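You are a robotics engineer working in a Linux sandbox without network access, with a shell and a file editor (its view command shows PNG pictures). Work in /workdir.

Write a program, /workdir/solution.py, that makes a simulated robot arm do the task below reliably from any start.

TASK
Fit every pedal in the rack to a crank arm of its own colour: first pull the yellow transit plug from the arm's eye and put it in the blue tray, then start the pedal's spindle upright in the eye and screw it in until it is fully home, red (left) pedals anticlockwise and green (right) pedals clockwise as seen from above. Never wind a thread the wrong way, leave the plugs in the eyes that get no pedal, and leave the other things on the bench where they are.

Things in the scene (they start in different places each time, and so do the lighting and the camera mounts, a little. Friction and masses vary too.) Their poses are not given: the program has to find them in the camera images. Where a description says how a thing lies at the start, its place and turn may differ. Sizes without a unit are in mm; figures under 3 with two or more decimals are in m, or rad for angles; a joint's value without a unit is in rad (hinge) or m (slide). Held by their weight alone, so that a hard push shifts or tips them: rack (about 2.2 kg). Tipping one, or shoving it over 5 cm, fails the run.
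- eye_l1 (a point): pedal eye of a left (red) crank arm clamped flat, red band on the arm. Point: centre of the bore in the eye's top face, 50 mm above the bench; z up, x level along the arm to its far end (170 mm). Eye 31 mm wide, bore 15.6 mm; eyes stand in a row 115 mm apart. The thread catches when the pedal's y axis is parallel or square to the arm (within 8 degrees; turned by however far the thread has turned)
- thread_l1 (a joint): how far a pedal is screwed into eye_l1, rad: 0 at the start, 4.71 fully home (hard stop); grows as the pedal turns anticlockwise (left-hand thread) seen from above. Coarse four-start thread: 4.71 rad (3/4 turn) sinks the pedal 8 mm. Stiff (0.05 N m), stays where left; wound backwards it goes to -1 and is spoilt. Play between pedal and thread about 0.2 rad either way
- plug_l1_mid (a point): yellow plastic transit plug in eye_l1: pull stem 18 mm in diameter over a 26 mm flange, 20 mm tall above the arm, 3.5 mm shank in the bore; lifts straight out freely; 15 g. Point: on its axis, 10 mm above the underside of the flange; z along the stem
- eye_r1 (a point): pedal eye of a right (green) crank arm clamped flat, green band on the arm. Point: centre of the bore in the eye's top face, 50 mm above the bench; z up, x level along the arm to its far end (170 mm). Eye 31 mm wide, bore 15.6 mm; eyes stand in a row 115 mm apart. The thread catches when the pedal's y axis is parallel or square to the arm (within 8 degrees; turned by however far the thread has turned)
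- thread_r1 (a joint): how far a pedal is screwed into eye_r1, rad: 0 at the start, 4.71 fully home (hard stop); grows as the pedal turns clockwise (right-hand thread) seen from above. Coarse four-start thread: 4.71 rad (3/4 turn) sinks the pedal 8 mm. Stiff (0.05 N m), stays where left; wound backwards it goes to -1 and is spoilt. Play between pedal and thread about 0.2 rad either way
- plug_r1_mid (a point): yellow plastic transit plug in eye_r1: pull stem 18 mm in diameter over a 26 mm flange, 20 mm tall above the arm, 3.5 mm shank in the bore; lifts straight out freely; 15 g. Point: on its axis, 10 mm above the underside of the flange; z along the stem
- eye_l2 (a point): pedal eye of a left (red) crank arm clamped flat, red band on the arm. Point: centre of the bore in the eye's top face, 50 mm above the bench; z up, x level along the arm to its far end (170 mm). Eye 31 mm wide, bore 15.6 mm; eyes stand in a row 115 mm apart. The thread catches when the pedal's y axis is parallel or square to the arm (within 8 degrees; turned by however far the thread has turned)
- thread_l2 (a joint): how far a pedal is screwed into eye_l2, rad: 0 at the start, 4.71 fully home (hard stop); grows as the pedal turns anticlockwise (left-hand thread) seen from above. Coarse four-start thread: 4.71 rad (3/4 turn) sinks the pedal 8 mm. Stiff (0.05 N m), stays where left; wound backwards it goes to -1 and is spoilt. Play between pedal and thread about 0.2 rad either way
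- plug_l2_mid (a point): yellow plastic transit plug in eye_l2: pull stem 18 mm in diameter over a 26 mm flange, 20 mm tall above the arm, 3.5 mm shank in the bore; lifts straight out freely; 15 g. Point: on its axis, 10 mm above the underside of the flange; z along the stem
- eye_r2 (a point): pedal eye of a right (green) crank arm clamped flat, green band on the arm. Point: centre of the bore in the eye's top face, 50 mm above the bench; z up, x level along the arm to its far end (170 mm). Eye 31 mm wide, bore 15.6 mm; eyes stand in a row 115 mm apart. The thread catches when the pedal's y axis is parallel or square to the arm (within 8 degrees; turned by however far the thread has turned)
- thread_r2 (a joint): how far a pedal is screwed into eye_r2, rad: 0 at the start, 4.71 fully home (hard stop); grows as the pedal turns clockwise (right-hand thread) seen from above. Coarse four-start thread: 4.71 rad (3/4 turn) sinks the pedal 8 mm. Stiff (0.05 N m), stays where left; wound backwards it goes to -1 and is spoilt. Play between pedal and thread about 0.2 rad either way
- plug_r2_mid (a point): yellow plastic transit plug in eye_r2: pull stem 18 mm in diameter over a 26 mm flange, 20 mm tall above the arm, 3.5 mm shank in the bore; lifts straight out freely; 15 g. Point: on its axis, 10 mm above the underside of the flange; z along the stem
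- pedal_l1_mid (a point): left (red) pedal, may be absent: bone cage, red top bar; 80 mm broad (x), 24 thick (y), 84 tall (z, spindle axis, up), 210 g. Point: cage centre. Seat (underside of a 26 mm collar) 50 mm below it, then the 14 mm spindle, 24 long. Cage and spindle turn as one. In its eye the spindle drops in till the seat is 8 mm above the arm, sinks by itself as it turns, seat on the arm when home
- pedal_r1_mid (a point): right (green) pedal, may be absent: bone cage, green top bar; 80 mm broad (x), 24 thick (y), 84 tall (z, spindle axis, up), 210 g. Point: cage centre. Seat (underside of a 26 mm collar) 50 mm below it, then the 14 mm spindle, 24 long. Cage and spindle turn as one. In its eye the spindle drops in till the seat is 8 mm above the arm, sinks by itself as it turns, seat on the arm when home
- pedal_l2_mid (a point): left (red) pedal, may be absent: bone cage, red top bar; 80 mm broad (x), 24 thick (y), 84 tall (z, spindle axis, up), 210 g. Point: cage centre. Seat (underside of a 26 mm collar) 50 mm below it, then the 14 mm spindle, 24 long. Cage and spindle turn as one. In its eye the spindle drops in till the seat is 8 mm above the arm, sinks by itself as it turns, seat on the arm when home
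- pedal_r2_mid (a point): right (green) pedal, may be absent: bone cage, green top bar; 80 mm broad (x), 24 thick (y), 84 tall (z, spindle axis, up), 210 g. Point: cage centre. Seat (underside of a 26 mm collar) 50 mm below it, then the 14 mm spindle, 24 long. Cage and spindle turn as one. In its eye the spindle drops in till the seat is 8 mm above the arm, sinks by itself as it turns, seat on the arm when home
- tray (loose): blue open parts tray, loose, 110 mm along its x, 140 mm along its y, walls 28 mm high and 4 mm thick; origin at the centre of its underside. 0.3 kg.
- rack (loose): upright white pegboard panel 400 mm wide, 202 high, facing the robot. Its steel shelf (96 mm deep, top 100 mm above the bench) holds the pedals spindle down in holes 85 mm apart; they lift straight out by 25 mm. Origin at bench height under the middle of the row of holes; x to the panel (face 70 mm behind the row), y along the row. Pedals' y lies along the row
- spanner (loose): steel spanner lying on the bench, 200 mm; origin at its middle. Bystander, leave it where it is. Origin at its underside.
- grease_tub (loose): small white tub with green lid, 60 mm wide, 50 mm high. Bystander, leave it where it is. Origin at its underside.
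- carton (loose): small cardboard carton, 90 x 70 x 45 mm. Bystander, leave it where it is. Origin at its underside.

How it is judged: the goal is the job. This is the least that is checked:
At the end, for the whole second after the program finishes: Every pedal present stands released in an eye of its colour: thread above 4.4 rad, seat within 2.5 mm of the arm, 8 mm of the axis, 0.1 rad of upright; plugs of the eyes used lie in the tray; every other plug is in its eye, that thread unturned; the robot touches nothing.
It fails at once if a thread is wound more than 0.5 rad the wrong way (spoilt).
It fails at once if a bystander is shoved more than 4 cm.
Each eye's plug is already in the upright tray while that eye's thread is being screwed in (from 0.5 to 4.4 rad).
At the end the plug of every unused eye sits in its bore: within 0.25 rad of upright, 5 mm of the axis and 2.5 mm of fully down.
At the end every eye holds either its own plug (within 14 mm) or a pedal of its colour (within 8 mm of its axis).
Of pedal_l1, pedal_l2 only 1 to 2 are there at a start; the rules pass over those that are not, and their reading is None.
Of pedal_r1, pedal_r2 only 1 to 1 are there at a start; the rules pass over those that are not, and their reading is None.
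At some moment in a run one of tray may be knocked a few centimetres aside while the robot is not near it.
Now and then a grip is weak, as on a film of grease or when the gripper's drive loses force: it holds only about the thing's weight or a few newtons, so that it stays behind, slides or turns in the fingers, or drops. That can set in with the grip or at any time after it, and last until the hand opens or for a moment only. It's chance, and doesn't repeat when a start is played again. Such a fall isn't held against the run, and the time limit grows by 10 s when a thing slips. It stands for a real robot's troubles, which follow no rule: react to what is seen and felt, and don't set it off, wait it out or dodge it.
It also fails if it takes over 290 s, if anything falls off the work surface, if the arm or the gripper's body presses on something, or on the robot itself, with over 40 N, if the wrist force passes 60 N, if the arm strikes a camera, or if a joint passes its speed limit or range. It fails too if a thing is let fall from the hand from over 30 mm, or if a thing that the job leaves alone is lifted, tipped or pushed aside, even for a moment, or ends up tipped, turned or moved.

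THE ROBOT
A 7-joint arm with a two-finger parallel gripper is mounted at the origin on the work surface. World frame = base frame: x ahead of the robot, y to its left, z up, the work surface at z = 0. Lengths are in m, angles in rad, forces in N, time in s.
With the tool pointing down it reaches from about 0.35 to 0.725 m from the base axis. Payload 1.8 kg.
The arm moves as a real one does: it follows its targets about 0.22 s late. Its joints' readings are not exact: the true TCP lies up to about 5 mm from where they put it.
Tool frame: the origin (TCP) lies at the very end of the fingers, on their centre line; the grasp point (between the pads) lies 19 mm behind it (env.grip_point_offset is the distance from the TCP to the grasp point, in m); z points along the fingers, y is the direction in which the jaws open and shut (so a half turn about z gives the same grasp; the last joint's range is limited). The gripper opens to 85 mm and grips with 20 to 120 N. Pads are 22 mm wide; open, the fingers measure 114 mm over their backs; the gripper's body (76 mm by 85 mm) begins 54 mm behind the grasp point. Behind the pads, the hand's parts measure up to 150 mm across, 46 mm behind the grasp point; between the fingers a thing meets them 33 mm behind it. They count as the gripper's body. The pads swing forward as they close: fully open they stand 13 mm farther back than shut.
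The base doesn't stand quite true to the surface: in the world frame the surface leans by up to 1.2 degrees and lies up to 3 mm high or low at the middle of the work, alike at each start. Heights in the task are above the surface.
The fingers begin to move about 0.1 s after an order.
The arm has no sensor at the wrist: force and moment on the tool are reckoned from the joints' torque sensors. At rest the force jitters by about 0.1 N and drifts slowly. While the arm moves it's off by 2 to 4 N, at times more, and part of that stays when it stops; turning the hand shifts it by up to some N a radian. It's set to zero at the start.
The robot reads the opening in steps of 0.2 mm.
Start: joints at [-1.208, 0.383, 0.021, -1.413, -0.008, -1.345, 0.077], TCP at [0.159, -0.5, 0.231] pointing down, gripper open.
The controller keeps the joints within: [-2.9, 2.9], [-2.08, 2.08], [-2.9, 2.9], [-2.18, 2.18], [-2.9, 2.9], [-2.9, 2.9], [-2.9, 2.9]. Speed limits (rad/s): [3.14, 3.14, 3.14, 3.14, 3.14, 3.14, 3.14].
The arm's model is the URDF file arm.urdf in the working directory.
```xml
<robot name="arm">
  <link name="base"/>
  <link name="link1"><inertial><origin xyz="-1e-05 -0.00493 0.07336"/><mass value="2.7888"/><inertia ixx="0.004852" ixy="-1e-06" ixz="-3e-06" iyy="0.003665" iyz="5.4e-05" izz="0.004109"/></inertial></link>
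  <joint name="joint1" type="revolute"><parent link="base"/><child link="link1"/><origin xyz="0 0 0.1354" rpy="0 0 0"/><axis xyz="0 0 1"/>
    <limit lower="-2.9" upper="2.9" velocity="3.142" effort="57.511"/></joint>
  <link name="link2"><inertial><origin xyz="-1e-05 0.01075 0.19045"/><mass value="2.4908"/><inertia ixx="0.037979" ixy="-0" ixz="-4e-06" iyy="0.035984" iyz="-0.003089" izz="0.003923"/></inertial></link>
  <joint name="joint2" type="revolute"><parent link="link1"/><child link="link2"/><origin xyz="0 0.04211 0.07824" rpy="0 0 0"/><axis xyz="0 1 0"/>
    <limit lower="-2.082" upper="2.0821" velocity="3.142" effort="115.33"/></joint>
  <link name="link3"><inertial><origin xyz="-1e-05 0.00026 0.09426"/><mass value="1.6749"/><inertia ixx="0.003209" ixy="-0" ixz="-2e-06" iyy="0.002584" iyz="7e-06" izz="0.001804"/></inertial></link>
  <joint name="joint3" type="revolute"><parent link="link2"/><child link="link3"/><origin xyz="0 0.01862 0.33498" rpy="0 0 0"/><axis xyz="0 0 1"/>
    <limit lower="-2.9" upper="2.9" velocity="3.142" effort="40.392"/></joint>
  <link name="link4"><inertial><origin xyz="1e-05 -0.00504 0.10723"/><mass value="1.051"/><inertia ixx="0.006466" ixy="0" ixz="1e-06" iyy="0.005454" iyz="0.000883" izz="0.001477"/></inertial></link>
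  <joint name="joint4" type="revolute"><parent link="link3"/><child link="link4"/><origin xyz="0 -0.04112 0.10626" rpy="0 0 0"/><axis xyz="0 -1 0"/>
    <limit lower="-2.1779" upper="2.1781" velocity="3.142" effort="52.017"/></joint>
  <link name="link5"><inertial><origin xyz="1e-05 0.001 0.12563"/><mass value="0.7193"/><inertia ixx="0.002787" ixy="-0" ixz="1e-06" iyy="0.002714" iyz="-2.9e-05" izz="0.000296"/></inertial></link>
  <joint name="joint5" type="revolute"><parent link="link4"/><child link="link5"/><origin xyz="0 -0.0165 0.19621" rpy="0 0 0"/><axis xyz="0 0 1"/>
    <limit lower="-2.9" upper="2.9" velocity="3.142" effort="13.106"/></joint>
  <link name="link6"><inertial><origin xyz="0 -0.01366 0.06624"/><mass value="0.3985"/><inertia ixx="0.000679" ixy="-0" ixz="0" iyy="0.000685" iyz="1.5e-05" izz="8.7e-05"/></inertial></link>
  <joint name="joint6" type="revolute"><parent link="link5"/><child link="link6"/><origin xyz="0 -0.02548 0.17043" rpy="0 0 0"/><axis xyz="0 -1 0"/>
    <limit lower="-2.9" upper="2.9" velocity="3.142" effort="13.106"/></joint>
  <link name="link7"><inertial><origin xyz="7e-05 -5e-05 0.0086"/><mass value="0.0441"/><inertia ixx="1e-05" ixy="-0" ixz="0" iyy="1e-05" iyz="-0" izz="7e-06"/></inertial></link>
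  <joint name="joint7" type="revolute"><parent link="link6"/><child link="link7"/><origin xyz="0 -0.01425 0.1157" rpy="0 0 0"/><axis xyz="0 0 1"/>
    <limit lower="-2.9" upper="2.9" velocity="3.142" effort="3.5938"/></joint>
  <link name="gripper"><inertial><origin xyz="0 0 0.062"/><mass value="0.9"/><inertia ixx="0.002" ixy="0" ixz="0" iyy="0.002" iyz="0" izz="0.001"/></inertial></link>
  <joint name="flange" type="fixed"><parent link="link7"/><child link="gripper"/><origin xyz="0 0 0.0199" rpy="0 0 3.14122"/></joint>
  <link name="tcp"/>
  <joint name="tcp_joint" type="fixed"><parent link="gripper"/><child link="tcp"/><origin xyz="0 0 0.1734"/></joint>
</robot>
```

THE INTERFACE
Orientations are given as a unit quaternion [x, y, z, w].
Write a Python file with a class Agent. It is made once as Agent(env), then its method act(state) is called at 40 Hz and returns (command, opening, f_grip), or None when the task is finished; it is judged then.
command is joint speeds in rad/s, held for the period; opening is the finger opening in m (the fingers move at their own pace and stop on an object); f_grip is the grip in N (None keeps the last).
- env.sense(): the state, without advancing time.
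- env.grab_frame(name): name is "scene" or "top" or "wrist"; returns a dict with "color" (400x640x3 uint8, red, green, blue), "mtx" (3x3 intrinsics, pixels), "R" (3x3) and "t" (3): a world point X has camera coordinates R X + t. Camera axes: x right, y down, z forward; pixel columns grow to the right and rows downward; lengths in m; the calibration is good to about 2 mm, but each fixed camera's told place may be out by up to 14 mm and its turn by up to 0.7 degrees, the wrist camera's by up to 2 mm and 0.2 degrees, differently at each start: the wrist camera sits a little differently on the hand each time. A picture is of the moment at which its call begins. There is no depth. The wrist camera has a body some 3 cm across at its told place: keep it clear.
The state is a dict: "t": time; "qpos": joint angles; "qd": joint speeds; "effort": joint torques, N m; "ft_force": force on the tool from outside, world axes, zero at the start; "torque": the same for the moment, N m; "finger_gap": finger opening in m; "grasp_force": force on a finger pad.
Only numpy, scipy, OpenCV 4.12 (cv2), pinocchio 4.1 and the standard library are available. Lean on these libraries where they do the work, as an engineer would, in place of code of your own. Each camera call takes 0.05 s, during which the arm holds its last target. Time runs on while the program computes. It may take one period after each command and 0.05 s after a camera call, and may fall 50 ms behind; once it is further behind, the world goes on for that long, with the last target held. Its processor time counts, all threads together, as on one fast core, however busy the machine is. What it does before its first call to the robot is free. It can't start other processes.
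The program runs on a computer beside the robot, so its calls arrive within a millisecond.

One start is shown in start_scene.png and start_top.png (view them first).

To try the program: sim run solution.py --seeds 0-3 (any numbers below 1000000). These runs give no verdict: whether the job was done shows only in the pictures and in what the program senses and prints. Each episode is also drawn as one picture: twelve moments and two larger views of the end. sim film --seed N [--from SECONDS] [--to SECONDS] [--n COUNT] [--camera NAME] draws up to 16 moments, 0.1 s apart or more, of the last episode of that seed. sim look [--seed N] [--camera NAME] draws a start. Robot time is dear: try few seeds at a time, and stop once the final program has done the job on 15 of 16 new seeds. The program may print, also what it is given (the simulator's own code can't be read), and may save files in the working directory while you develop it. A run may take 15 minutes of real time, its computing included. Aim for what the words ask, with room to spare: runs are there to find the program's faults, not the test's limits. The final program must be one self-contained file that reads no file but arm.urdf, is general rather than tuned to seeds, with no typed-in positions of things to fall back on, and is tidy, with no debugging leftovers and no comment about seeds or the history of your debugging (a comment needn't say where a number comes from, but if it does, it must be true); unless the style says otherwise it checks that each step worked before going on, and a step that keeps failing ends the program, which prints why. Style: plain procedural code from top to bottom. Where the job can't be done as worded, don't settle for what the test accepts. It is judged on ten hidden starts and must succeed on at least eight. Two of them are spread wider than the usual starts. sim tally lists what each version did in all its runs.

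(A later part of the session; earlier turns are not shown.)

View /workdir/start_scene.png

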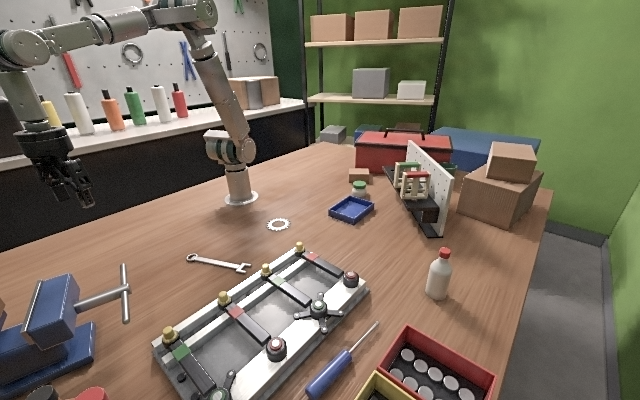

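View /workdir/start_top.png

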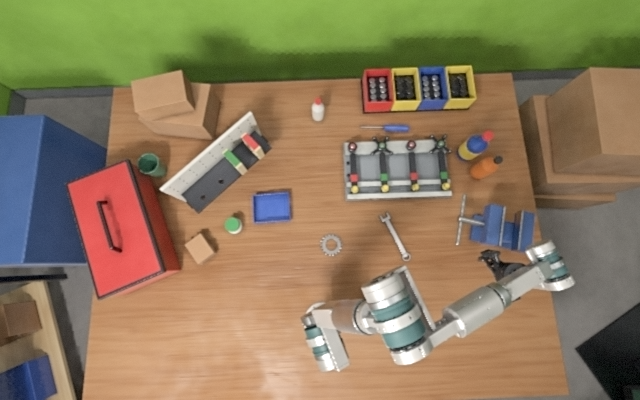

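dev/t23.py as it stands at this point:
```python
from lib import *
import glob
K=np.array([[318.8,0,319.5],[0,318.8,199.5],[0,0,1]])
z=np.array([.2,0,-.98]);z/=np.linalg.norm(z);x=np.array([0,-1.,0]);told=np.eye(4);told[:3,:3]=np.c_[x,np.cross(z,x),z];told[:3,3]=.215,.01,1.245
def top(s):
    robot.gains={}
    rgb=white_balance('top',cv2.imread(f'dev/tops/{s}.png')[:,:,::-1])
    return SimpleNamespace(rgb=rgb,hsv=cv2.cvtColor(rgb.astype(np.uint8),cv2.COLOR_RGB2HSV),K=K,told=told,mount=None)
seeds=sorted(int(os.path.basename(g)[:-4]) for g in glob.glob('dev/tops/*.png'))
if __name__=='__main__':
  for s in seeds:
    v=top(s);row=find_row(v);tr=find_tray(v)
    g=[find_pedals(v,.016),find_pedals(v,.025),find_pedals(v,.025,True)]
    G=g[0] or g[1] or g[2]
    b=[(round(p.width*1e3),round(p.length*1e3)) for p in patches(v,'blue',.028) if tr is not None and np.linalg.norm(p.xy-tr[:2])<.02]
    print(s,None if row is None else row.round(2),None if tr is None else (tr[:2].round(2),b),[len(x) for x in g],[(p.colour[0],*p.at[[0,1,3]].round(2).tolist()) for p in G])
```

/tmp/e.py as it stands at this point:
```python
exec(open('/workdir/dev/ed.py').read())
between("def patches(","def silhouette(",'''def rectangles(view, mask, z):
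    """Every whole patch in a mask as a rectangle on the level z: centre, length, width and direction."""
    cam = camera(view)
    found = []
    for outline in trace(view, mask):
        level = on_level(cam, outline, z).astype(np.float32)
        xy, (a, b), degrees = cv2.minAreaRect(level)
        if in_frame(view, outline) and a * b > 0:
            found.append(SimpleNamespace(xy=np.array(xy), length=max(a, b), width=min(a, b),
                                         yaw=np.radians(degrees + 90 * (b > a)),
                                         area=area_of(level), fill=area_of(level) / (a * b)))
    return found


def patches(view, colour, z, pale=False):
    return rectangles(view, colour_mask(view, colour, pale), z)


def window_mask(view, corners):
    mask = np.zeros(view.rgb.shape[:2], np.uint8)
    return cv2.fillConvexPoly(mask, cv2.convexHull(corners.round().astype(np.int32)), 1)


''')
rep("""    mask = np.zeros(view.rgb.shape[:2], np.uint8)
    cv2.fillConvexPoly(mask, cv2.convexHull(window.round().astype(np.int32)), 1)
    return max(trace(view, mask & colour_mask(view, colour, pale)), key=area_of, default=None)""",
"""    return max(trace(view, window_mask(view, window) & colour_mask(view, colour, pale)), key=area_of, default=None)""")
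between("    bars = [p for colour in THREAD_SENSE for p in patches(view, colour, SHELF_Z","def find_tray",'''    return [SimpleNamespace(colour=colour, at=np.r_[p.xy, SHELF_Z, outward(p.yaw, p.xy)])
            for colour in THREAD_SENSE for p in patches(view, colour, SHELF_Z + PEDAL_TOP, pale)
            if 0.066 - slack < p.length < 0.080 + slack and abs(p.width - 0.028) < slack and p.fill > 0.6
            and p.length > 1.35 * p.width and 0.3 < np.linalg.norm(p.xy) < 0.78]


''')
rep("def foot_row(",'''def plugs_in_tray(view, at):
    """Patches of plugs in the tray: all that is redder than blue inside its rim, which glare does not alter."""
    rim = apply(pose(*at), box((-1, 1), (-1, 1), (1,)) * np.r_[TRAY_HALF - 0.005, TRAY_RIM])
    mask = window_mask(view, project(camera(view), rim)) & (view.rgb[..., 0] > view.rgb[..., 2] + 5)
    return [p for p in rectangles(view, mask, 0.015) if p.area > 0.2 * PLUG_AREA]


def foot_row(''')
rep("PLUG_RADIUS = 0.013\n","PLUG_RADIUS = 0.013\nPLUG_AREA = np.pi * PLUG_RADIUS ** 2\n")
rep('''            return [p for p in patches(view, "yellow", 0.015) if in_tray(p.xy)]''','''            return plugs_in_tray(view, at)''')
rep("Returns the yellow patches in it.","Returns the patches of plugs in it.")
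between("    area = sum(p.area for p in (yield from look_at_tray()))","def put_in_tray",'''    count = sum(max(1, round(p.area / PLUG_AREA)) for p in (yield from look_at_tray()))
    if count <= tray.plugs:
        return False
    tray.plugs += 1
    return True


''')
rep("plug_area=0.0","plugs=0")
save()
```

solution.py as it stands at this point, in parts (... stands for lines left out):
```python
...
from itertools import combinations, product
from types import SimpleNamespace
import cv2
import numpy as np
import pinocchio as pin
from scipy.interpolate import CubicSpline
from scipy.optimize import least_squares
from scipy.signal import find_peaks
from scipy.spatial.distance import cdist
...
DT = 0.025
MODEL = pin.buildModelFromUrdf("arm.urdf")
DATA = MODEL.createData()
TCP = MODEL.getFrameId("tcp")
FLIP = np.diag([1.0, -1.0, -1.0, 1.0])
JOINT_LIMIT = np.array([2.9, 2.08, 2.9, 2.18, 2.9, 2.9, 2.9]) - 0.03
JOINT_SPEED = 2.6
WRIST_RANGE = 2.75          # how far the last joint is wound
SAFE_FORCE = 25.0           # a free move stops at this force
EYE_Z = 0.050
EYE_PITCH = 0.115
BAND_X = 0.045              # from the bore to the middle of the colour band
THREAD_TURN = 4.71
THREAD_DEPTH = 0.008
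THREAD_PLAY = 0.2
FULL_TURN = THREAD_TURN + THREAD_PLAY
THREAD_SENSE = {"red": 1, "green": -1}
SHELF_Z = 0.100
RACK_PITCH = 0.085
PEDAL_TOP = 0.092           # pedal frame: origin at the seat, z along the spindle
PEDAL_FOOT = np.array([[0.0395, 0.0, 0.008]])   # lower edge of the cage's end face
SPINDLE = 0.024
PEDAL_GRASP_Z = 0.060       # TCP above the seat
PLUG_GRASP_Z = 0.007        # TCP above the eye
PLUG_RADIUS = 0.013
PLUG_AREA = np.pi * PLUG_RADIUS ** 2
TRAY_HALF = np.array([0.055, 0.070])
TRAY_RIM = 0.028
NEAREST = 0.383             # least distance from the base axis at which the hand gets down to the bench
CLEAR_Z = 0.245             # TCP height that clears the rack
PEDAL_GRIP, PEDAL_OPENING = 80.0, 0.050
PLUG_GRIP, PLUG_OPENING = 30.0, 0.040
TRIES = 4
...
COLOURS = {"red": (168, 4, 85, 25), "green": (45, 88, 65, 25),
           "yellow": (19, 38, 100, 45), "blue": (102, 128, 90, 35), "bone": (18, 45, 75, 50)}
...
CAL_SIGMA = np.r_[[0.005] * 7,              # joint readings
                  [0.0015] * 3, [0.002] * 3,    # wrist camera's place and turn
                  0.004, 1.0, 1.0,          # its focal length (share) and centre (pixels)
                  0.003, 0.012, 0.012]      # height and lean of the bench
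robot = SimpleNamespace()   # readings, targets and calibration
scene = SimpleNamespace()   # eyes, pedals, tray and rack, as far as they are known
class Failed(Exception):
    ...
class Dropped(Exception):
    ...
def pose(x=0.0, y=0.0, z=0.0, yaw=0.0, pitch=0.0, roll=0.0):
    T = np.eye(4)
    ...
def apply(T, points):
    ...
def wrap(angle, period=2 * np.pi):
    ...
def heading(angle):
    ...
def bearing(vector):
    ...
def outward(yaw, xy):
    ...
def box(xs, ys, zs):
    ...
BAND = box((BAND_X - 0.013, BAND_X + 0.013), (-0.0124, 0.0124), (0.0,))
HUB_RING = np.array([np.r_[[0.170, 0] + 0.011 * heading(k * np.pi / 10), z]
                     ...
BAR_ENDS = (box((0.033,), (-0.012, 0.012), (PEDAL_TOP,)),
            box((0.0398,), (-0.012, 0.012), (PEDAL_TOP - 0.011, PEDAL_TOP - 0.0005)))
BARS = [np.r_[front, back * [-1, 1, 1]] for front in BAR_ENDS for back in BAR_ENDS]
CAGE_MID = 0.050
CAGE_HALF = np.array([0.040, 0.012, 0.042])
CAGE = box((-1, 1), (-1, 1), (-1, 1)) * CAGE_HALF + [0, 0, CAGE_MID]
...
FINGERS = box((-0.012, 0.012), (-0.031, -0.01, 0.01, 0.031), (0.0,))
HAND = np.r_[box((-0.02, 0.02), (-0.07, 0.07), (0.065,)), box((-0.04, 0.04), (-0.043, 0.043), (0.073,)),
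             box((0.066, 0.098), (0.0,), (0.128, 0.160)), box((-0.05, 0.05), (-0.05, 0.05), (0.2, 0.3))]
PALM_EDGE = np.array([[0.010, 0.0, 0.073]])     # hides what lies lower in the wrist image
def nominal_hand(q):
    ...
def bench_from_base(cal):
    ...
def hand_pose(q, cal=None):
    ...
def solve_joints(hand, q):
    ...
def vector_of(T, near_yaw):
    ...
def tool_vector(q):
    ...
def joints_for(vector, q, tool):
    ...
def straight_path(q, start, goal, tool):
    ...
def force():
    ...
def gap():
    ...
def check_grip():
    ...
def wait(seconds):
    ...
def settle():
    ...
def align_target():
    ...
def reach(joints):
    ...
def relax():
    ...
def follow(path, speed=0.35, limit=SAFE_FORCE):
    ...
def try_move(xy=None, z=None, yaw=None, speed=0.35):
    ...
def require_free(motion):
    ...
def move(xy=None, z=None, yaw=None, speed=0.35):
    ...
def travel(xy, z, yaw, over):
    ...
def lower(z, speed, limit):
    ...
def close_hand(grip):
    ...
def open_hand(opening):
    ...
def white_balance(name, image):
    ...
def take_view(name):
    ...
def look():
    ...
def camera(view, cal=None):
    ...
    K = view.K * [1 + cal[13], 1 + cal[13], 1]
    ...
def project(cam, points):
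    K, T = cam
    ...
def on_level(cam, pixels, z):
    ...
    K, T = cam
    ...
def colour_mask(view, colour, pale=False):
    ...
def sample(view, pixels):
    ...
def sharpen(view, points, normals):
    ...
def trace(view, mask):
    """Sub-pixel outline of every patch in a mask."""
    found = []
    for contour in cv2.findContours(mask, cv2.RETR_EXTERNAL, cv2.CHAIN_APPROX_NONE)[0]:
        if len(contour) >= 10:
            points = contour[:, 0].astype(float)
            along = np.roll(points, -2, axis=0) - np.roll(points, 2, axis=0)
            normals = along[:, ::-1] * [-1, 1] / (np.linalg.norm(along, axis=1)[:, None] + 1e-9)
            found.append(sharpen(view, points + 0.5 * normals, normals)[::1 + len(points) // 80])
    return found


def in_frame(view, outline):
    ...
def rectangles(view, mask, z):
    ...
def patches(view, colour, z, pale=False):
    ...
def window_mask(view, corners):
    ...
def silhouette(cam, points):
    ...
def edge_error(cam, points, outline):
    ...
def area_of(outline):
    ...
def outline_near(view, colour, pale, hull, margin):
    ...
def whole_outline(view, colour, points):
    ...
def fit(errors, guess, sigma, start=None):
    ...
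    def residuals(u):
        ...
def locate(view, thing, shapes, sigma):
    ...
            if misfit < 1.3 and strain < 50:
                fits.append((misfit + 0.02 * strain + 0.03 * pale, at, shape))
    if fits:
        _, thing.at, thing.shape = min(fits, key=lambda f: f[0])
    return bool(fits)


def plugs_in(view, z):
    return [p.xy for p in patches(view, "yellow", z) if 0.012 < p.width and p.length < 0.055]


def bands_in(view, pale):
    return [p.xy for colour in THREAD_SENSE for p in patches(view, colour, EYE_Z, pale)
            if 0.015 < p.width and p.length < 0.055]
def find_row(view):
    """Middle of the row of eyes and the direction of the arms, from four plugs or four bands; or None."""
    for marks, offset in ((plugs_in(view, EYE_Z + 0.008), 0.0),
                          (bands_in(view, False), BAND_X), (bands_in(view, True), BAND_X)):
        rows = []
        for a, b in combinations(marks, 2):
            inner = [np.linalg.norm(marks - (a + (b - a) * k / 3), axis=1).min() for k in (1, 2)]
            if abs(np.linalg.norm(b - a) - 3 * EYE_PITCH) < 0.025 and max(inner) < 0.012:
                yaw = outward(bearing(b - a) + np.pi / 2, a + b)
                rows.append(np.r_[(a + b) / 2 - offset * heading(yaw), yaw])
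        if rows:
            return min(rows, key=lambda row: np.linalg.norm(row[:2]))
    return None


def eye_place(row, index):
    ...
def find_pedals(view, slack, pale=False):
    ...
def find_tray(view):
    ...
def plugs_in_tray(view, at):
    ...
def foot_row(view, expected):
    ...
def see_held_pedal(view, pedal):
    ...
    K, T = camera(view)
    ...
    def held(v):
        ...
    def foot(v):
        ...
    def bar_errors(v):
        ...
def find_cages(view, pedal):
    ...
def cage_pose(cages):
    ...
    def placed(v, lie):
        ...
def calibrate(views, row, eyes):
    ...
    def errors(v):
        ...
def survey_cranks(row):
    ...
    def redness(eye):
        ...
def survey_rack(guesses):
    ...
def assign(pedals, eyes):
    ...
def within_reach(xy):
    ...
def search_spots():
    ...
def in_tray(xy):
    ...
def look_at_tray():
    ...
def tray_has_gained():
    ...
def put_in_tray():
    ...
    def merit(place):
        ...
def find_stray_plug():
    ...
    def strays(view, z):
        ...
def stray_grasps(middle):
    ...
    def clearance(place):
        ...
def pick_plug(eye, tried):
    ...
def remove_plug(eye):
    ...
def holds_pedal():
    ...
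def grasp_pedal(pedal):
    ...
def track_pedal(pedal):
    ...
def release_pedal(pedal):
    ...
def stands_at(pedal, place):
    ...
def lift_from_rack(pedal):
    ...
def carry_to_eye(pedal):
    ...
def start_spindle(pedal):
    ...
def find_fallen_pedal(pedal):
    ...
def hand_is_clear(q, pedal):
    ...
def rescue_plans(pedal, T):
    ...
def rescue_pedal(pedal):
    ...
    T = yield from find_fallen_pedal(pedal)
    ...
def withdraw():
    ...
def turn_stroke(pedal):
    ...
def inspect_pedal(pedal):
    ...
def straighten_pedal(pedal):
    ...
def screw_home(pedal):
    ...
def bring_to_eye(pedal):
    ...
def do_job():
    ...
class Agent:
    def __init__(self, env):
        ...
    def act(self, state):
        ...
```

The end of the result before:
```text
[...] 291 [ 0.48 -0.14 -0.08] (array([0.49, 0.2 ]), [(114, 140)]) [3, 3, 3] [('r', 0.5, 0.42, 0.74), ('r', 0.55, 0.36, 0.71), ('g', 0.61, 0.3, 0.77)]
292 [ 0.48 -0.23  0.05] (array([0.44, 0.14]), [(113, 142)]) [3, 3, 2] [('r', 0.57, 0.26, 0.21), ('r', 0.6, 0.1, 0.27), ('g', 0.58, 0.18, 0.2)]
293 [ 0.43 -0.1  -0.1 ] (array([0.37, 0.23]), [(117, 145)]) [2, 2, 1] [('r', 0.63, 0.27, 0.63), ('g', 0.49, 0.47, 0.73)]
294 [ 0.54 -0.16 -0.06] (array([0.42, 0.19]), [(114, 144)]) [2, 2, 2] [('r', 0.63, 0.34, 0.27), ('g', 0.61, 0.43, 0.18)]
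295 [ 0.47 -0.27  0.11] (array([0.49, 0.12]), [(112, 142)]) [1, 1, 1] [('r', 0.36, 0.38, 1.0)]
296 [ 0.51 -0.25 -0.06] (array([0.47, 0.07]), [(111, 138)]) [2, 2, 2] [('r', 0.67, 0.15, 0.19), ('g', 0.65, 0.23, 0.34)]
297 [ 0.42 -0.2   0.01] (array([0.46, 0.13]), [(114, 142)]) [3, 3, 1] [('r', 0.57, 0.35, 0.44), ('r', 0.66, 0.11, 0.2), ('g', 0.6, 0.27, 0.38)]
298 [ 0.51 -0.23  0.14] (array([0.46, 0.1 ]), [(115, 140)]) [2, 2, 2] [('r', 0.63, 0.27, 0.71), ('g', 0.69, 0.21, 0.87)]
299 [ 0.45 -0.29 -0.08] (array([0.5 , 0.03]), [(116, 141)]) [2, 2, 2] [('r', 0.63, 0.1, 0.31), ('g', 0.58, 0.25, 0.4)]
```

```bash
cd /workdir && cat > dev/t24.py <<'EOF'
from t23 import *
I=[]
for s in map(int,sys.argv[1:]):
    v=top(s);i=v.rgb.astype(np.uint8)[:,:,::-1];m=np.zeros_like(i)
    for c,col in (('red',(0,0,255)),('green',(0,255,0)),('yellow',(0,255,255)),('blue',(255,0,0))):
        m[colour_mask(v,c,True)>0]=np.array(col)//3
    for c,col in (('red',(0,0,255)),('green',(0,255,0)),('yellow',(0,255,255)),('blue',(255,0,0))):
        m[colour_mask(v,c)>0]=col
    a=cv2.resize(np.hstack([i[110:260,140:460],m[110:260,140:460]]),None,fx=2.5,fy=2.5,interpolation=cv2.INTER_NEAREST);cv2.putText(a,str(s),(5,25),0,1,(255,255,255),2);I.append(a)
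cv2.imwrite('m.png',np.vstack(I[:4]));cv2.imwrite('m2.png',np.vstack(I[4:]))
EOF
python dev/t24.py 209 214 227 14 254 284 276 215
```

View /workdir/m.png

View /workdir/m2.png

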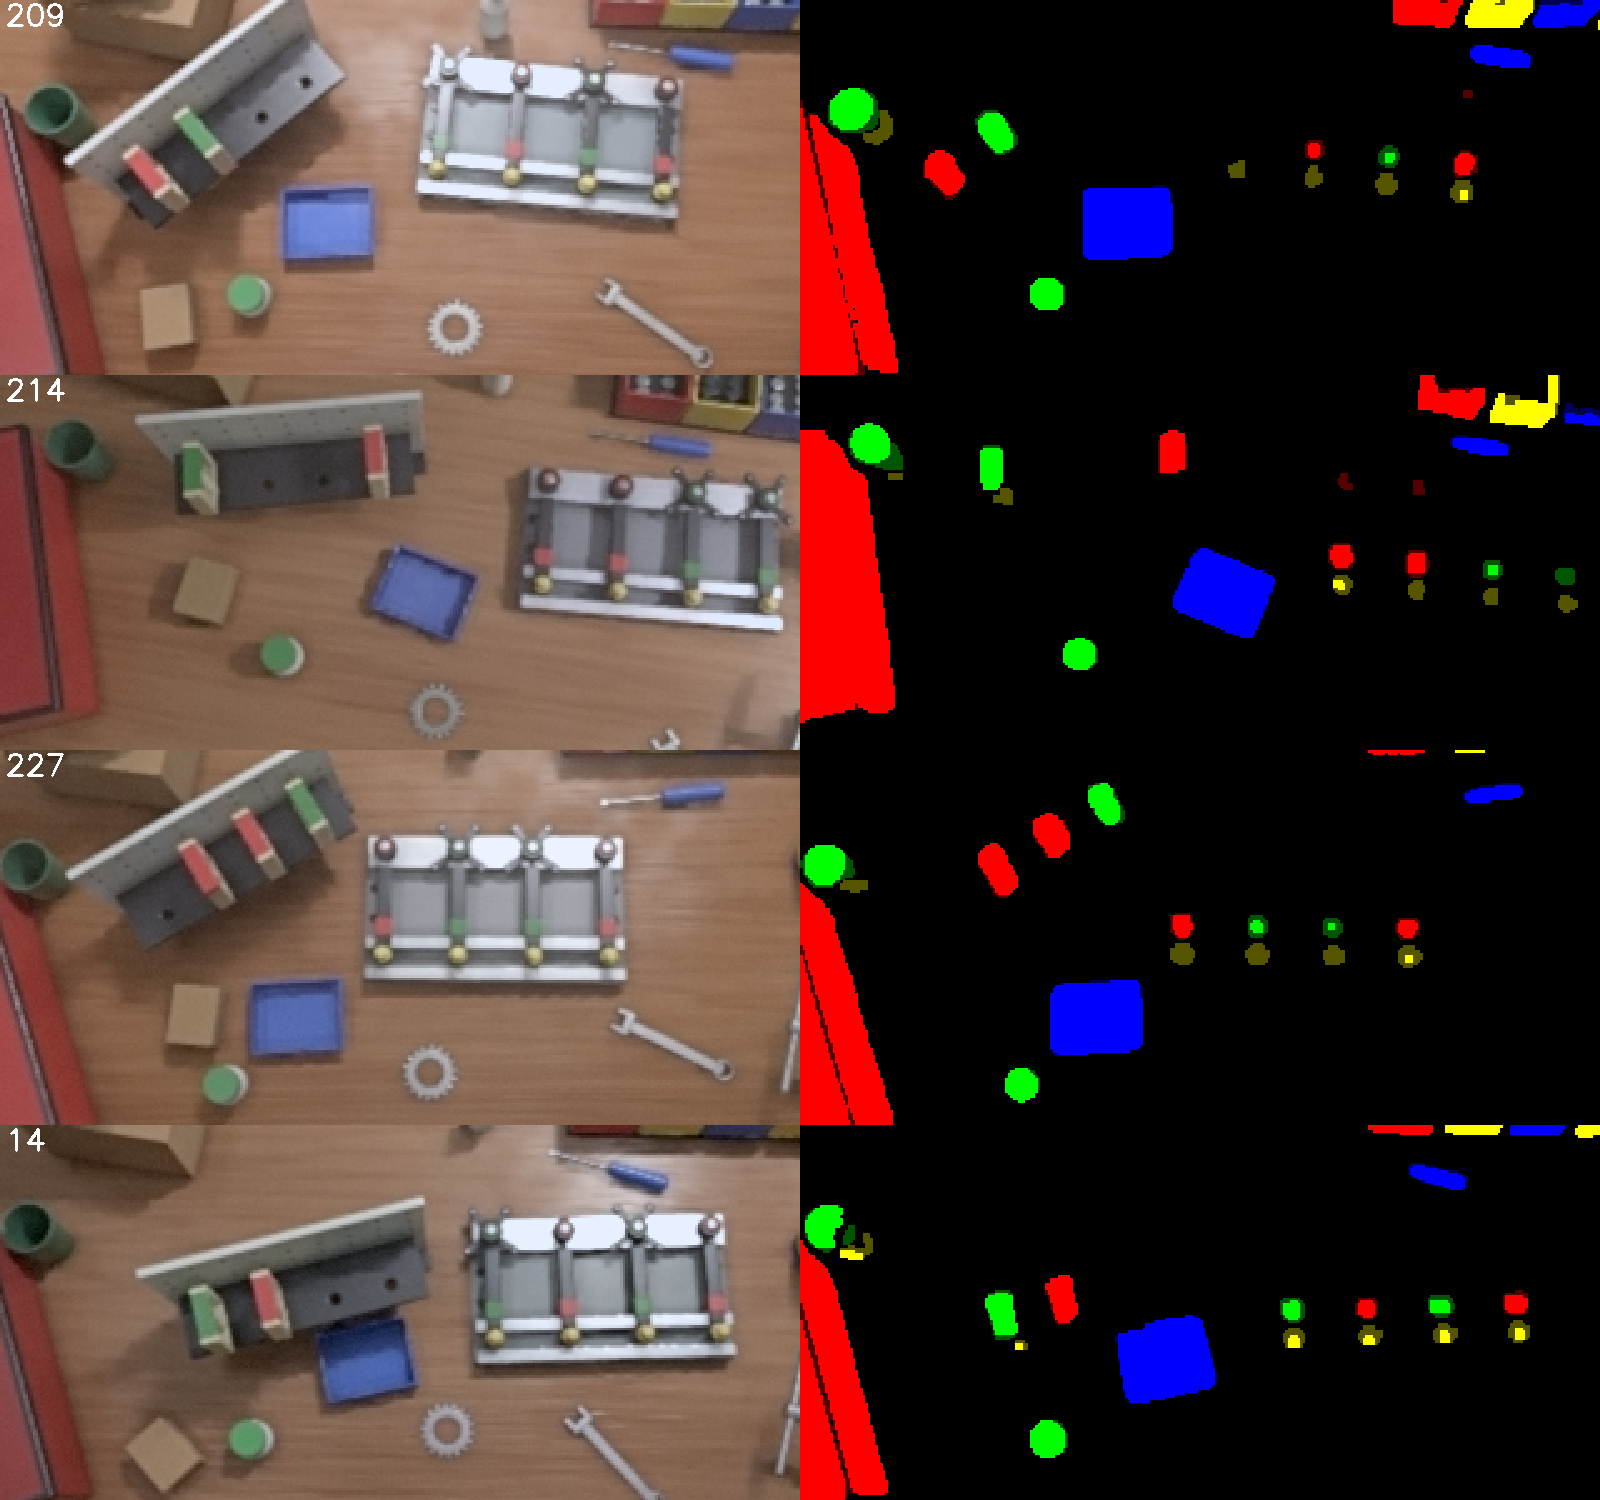

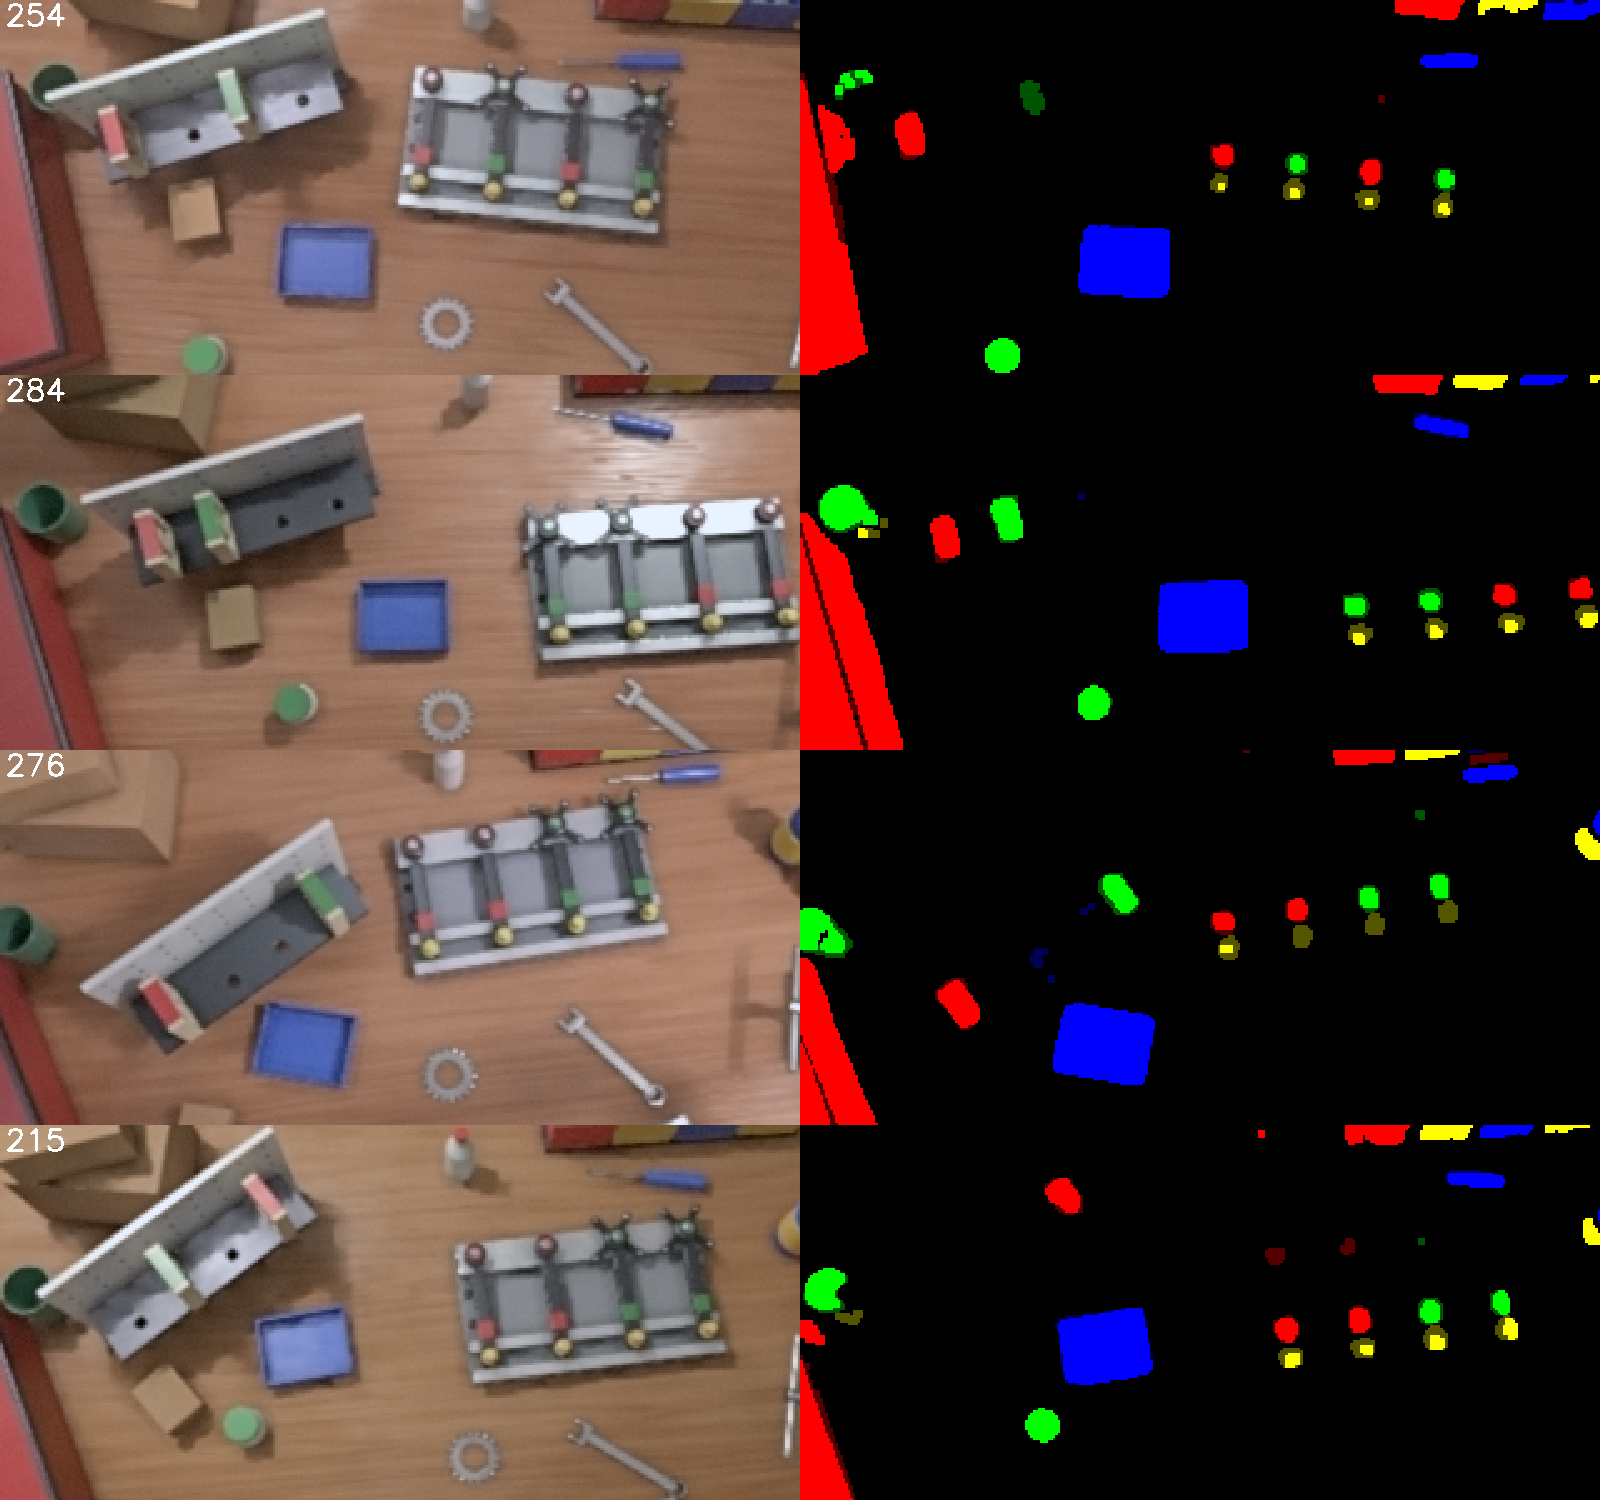

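```bash
cd /workdir && cat > /tmp/e.py <<'EOF'
exec(open('/workdir/dev/ed.py').read())
rep('''    """Sub-pixel outline of every patch in a mask."""''','''    """Outline of every patch in a mask; to a fraction of a pixel in a wrist view."""''')
rep('''            found.append(sharpen(view, points + 0.5 * normals, normals)[::1 + len(points) // 80])
''','''            if view.mount is not None:
                points = sharpen(view, points + 0.5 * normals, normals)
            found.append(points[::1 + len(points) // 80])
''')
rep('''def plugs_in(view, z):
    return [p.xy for p in patches(view, "yellow", z) if''','''def plugs_in(view, z, pale=False):
    return [p.xy for p in patches(view, "yellow", z, pale) if''')
rep('''    for marks, offset in ((plugs_in(view, EYE_Z + 0.008), 0.0),
''','''    for marks, offset in ((plugs_in(view, EYE_Z + 0.008), 0.0), (plugs_in(view, EYE_Z + 0.008, True), 0.0),
''')
save()
EOF
python /tmp/e.py; cat > dev/t25.py <<'EOF'
from t23 import *
R=[];T=[]
for s in seeds:
    v=top(s);row=find_row(v);tr=find_tray(v)
    if row is None or tr is None: print(s,row,tr)
    else: T+=[(p.width,p.length) for p in patches(v,'blue',.028) if np.linalg.norm(p.xy-tr[:2])<.02]
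    n=[sum(np.linalg.norm(m-row[:2]-o*heading(row[2]))<.2 for m in M) for M,o in((plugs_in(v,.058),0),(plugs_in(v,.058,True),0),(bands_in(v,False),.045),(bands_in(v,True),.045))]
    if sum(k>=4 for k in n)<2: print(s,n)
    for c in ('red','green'):
      for pale in (0,1):
        for p in patches(v,c,.192,pale):
            if .04<p.length<.13 and .3<np.linalg.norm(p.xy)<.8:
                at=np.r_[p.xy,0,outward(p.yaw,p.xy)]
                px=project(camera(v),apply(pose(*at),box((.07,),(-.05,-.035,.035,.05),(.14,.165))))
                rgb=sample(v,px[None])[0]; sat=np.median(1-rgb.min(1)/rgb.max(1))
                R.append((s,c=='red',pale,*at[[0,1,3]],p.length,p.width,p.fill,sat,np.median(rgb.max(1))))
R=np.array(R);T=np.array(T);print(np.percentile(T,[0,5,50,95,100],axis=0))
good=(R[:,9]<.2)&(R[:,6]>.05)
for name,m in (('strict',good&(R[:,2]==0)),('pale',good&(R[:,2]==1))):
    print(name,m.sum());print(np.percentile(np.c_[R[m,3:],R[m,6]/R[m,7]],[0,2,50,98,100],axis=0))
o=R[~good&(R[:,6]>1.3*R[:,7])&(R[:,6]>.045)&(R[:,7]<.055)];print(o.round(3))
EOF
python dev/t25.py
```

```text
209 [0, np.int64(4), np.int64(2), np.int64(3)]
226 [np.int64(0), np.int64(4), np.int64(2), np.int64(3)]
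256 [np.int64(2), np.int64(4), np.int64(2), np.int64(3)]
292 [np.int64(2), np.int64(4), np.int64(2), np.int64(3)]
[[0.1043 0.1324]
 [0.1056 0.1353]
 [0.112  0.1399]
 [0.1173 0.1444]
 [0.1233 0.1503]]
strict 243
[[  0.3597  -0.2218  -1.6278   0.0501   0.0241   0.3537   0.0035  84.6491   1.0531]
 [  0.4082   0.0884   0.0171   0.0556   0.0271   0.7054   0.0066  97.3439   1.4775]
 [  0.5768   0.2916   0.4584   0.0632   0.035    0.8063   0.0397 128.4002   1.8198]
 [  0.6988   0.4795   0.8673   0.0781   0.0434   0.9286   0.1338 187.9504   2.5449]
 [  0.7494   0.6684   1.5708   0.1075   0.0482   0.9472   0.1964 216.3162   3.578 ]]
pale 250
[[  0.361   -0.0488  -0.       0.0515   0.0241   0.5536   0.0047  87.1913   1.1138]
 [  0.4181   0.0882   0.016    0.0575   0.0278   0.7189   0.0068  98.0337   1.3544]
 [  0.5782   0.2913   0.455    0.0683   0.0399   0.7983   0.0425 126.8549   1.7222]
 [  0.6983   0.4792   0.905    0.083    0.0487   0.9088   0.1269 188.3848   2.2207]
 [  0.7551   0.5991   1.5708   0.0882   0.0605   0.9425   0.1951 196.0709   2.7119]]
[[215.      1.      0.      0.452   0.604   0.825   0.046   0.023   0.649   0.459 117.632]
 [215.      1.      1.      0.452   0.606   0.698   0.047   0.026   0.601   0.449 114.248]
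 [223.      1.      0.      0.214   0.573   1.898   0.071   0.012   0.607   0.299 181.827]
 [225.      1.      0.      0.449   0.62    0.451   0.094   0.045   0.664   0.362  70.547]
 [225.      1.      1.      0.452   0.622   0.451   0.105   0.046   0.624   0.375  75.195]
 [229.      1.      0.      0.507   0.564   0.386   0.103   0.029   0.586   0.284  75.284]
 [229.      1.      1.      0.507   0.564   0.386   0.103   0.029   0.586   0.284  75.284]
 [233.      1.      0.      0.128   0.538   2.073   0.12    0.011   0.532   0.409 179.233]
 [238.      1.      0.      0.265   0.492   0.46    0.051   0.016   0.617   0.468  97.842]
 [238.      1.      1.      0.265   0.492   0.46    0.051   0.016   0.617   0.468  97.842]
 [244.      1.      0.      0.423   0.559   0.407   0.117   0.022   0.518   0.48  101.165]
 [244.      1.      1.      0.423   0.559   0.407   0.117   0.022   0.518   0.48  101.165]
 [247.      1.      0.      0.392   0.57    0.704   0.059   0.032   0.55    0.51   81.594]
 [247.      1.      0.      0.454   0.594   0.647   0.049   0.02    0.518   0.439  80.52 ]
 [247.      1.      1.      0.392   0.57    0.704   0.059   0.032   0.55    0.51   81.594]
 [247.      1.      1.      0.454   0.594   0.647   0.049   0.02    0.518   0.439  80.52 ]
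 [253.      0.      1.      0.557   0.567   1.571   0.071   0.054   0.722   0.361 123.797]
 [262.      1.      0.      0.15    0.602   1.933   0.079   0.013   0.655   0.21  131.092]
 [262.      1.      0.      0.182   0.523   1.895   0.047   0.011   0.668   0.217 136.196]
 [273.      0.      1.      0.499   0.595   1.493   0.088   0.053   0.626   0.413 102.735]
 [276.      1.      0.      0.096   0.573   2.04    0.053   0.016   0.697   0.436 140.345]
 [280.      0.      0.      0.642   0.235   0.64    0.047   0.029   0.702   0.053 108.484]
 [281.      0.      1.      0.54    0.574   0.812   0.094   0.054   0.686   0.411 114.602]
 [282.      1.      0.      0.292   0.517   0.302   0.094   0.045   0.487   0.336 115.906]
 [282.      1.      1.      0.292   0.518   0.302   0.094   0.046   0.478   0.341 115.953]
 [288.      0.      0.      0.482   0.618   2.235   0.057   0.028   0.726   0.444  70.954]
 [288.      0.      1.      0.484   0.617   2.209   0.062   0.033   0.722   0.481  69.481]
 [289.      1.      0.      0.452   0.612   0.825   0.118   0.034   0.628   0.376 134.51 ]
 [289.      1.      1.      0.452   0.612   0.825   0.118   0.034   0.642   0.376 134.51 ]
 [294.      1.      0.      0.544   0.583   0.478   0.071   0.026   0.617   0.446  61.379]
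 [294.      1.      1.      0.544   0.583   0.478   0.071   0.026   0.617   0.446  61.379]]
```

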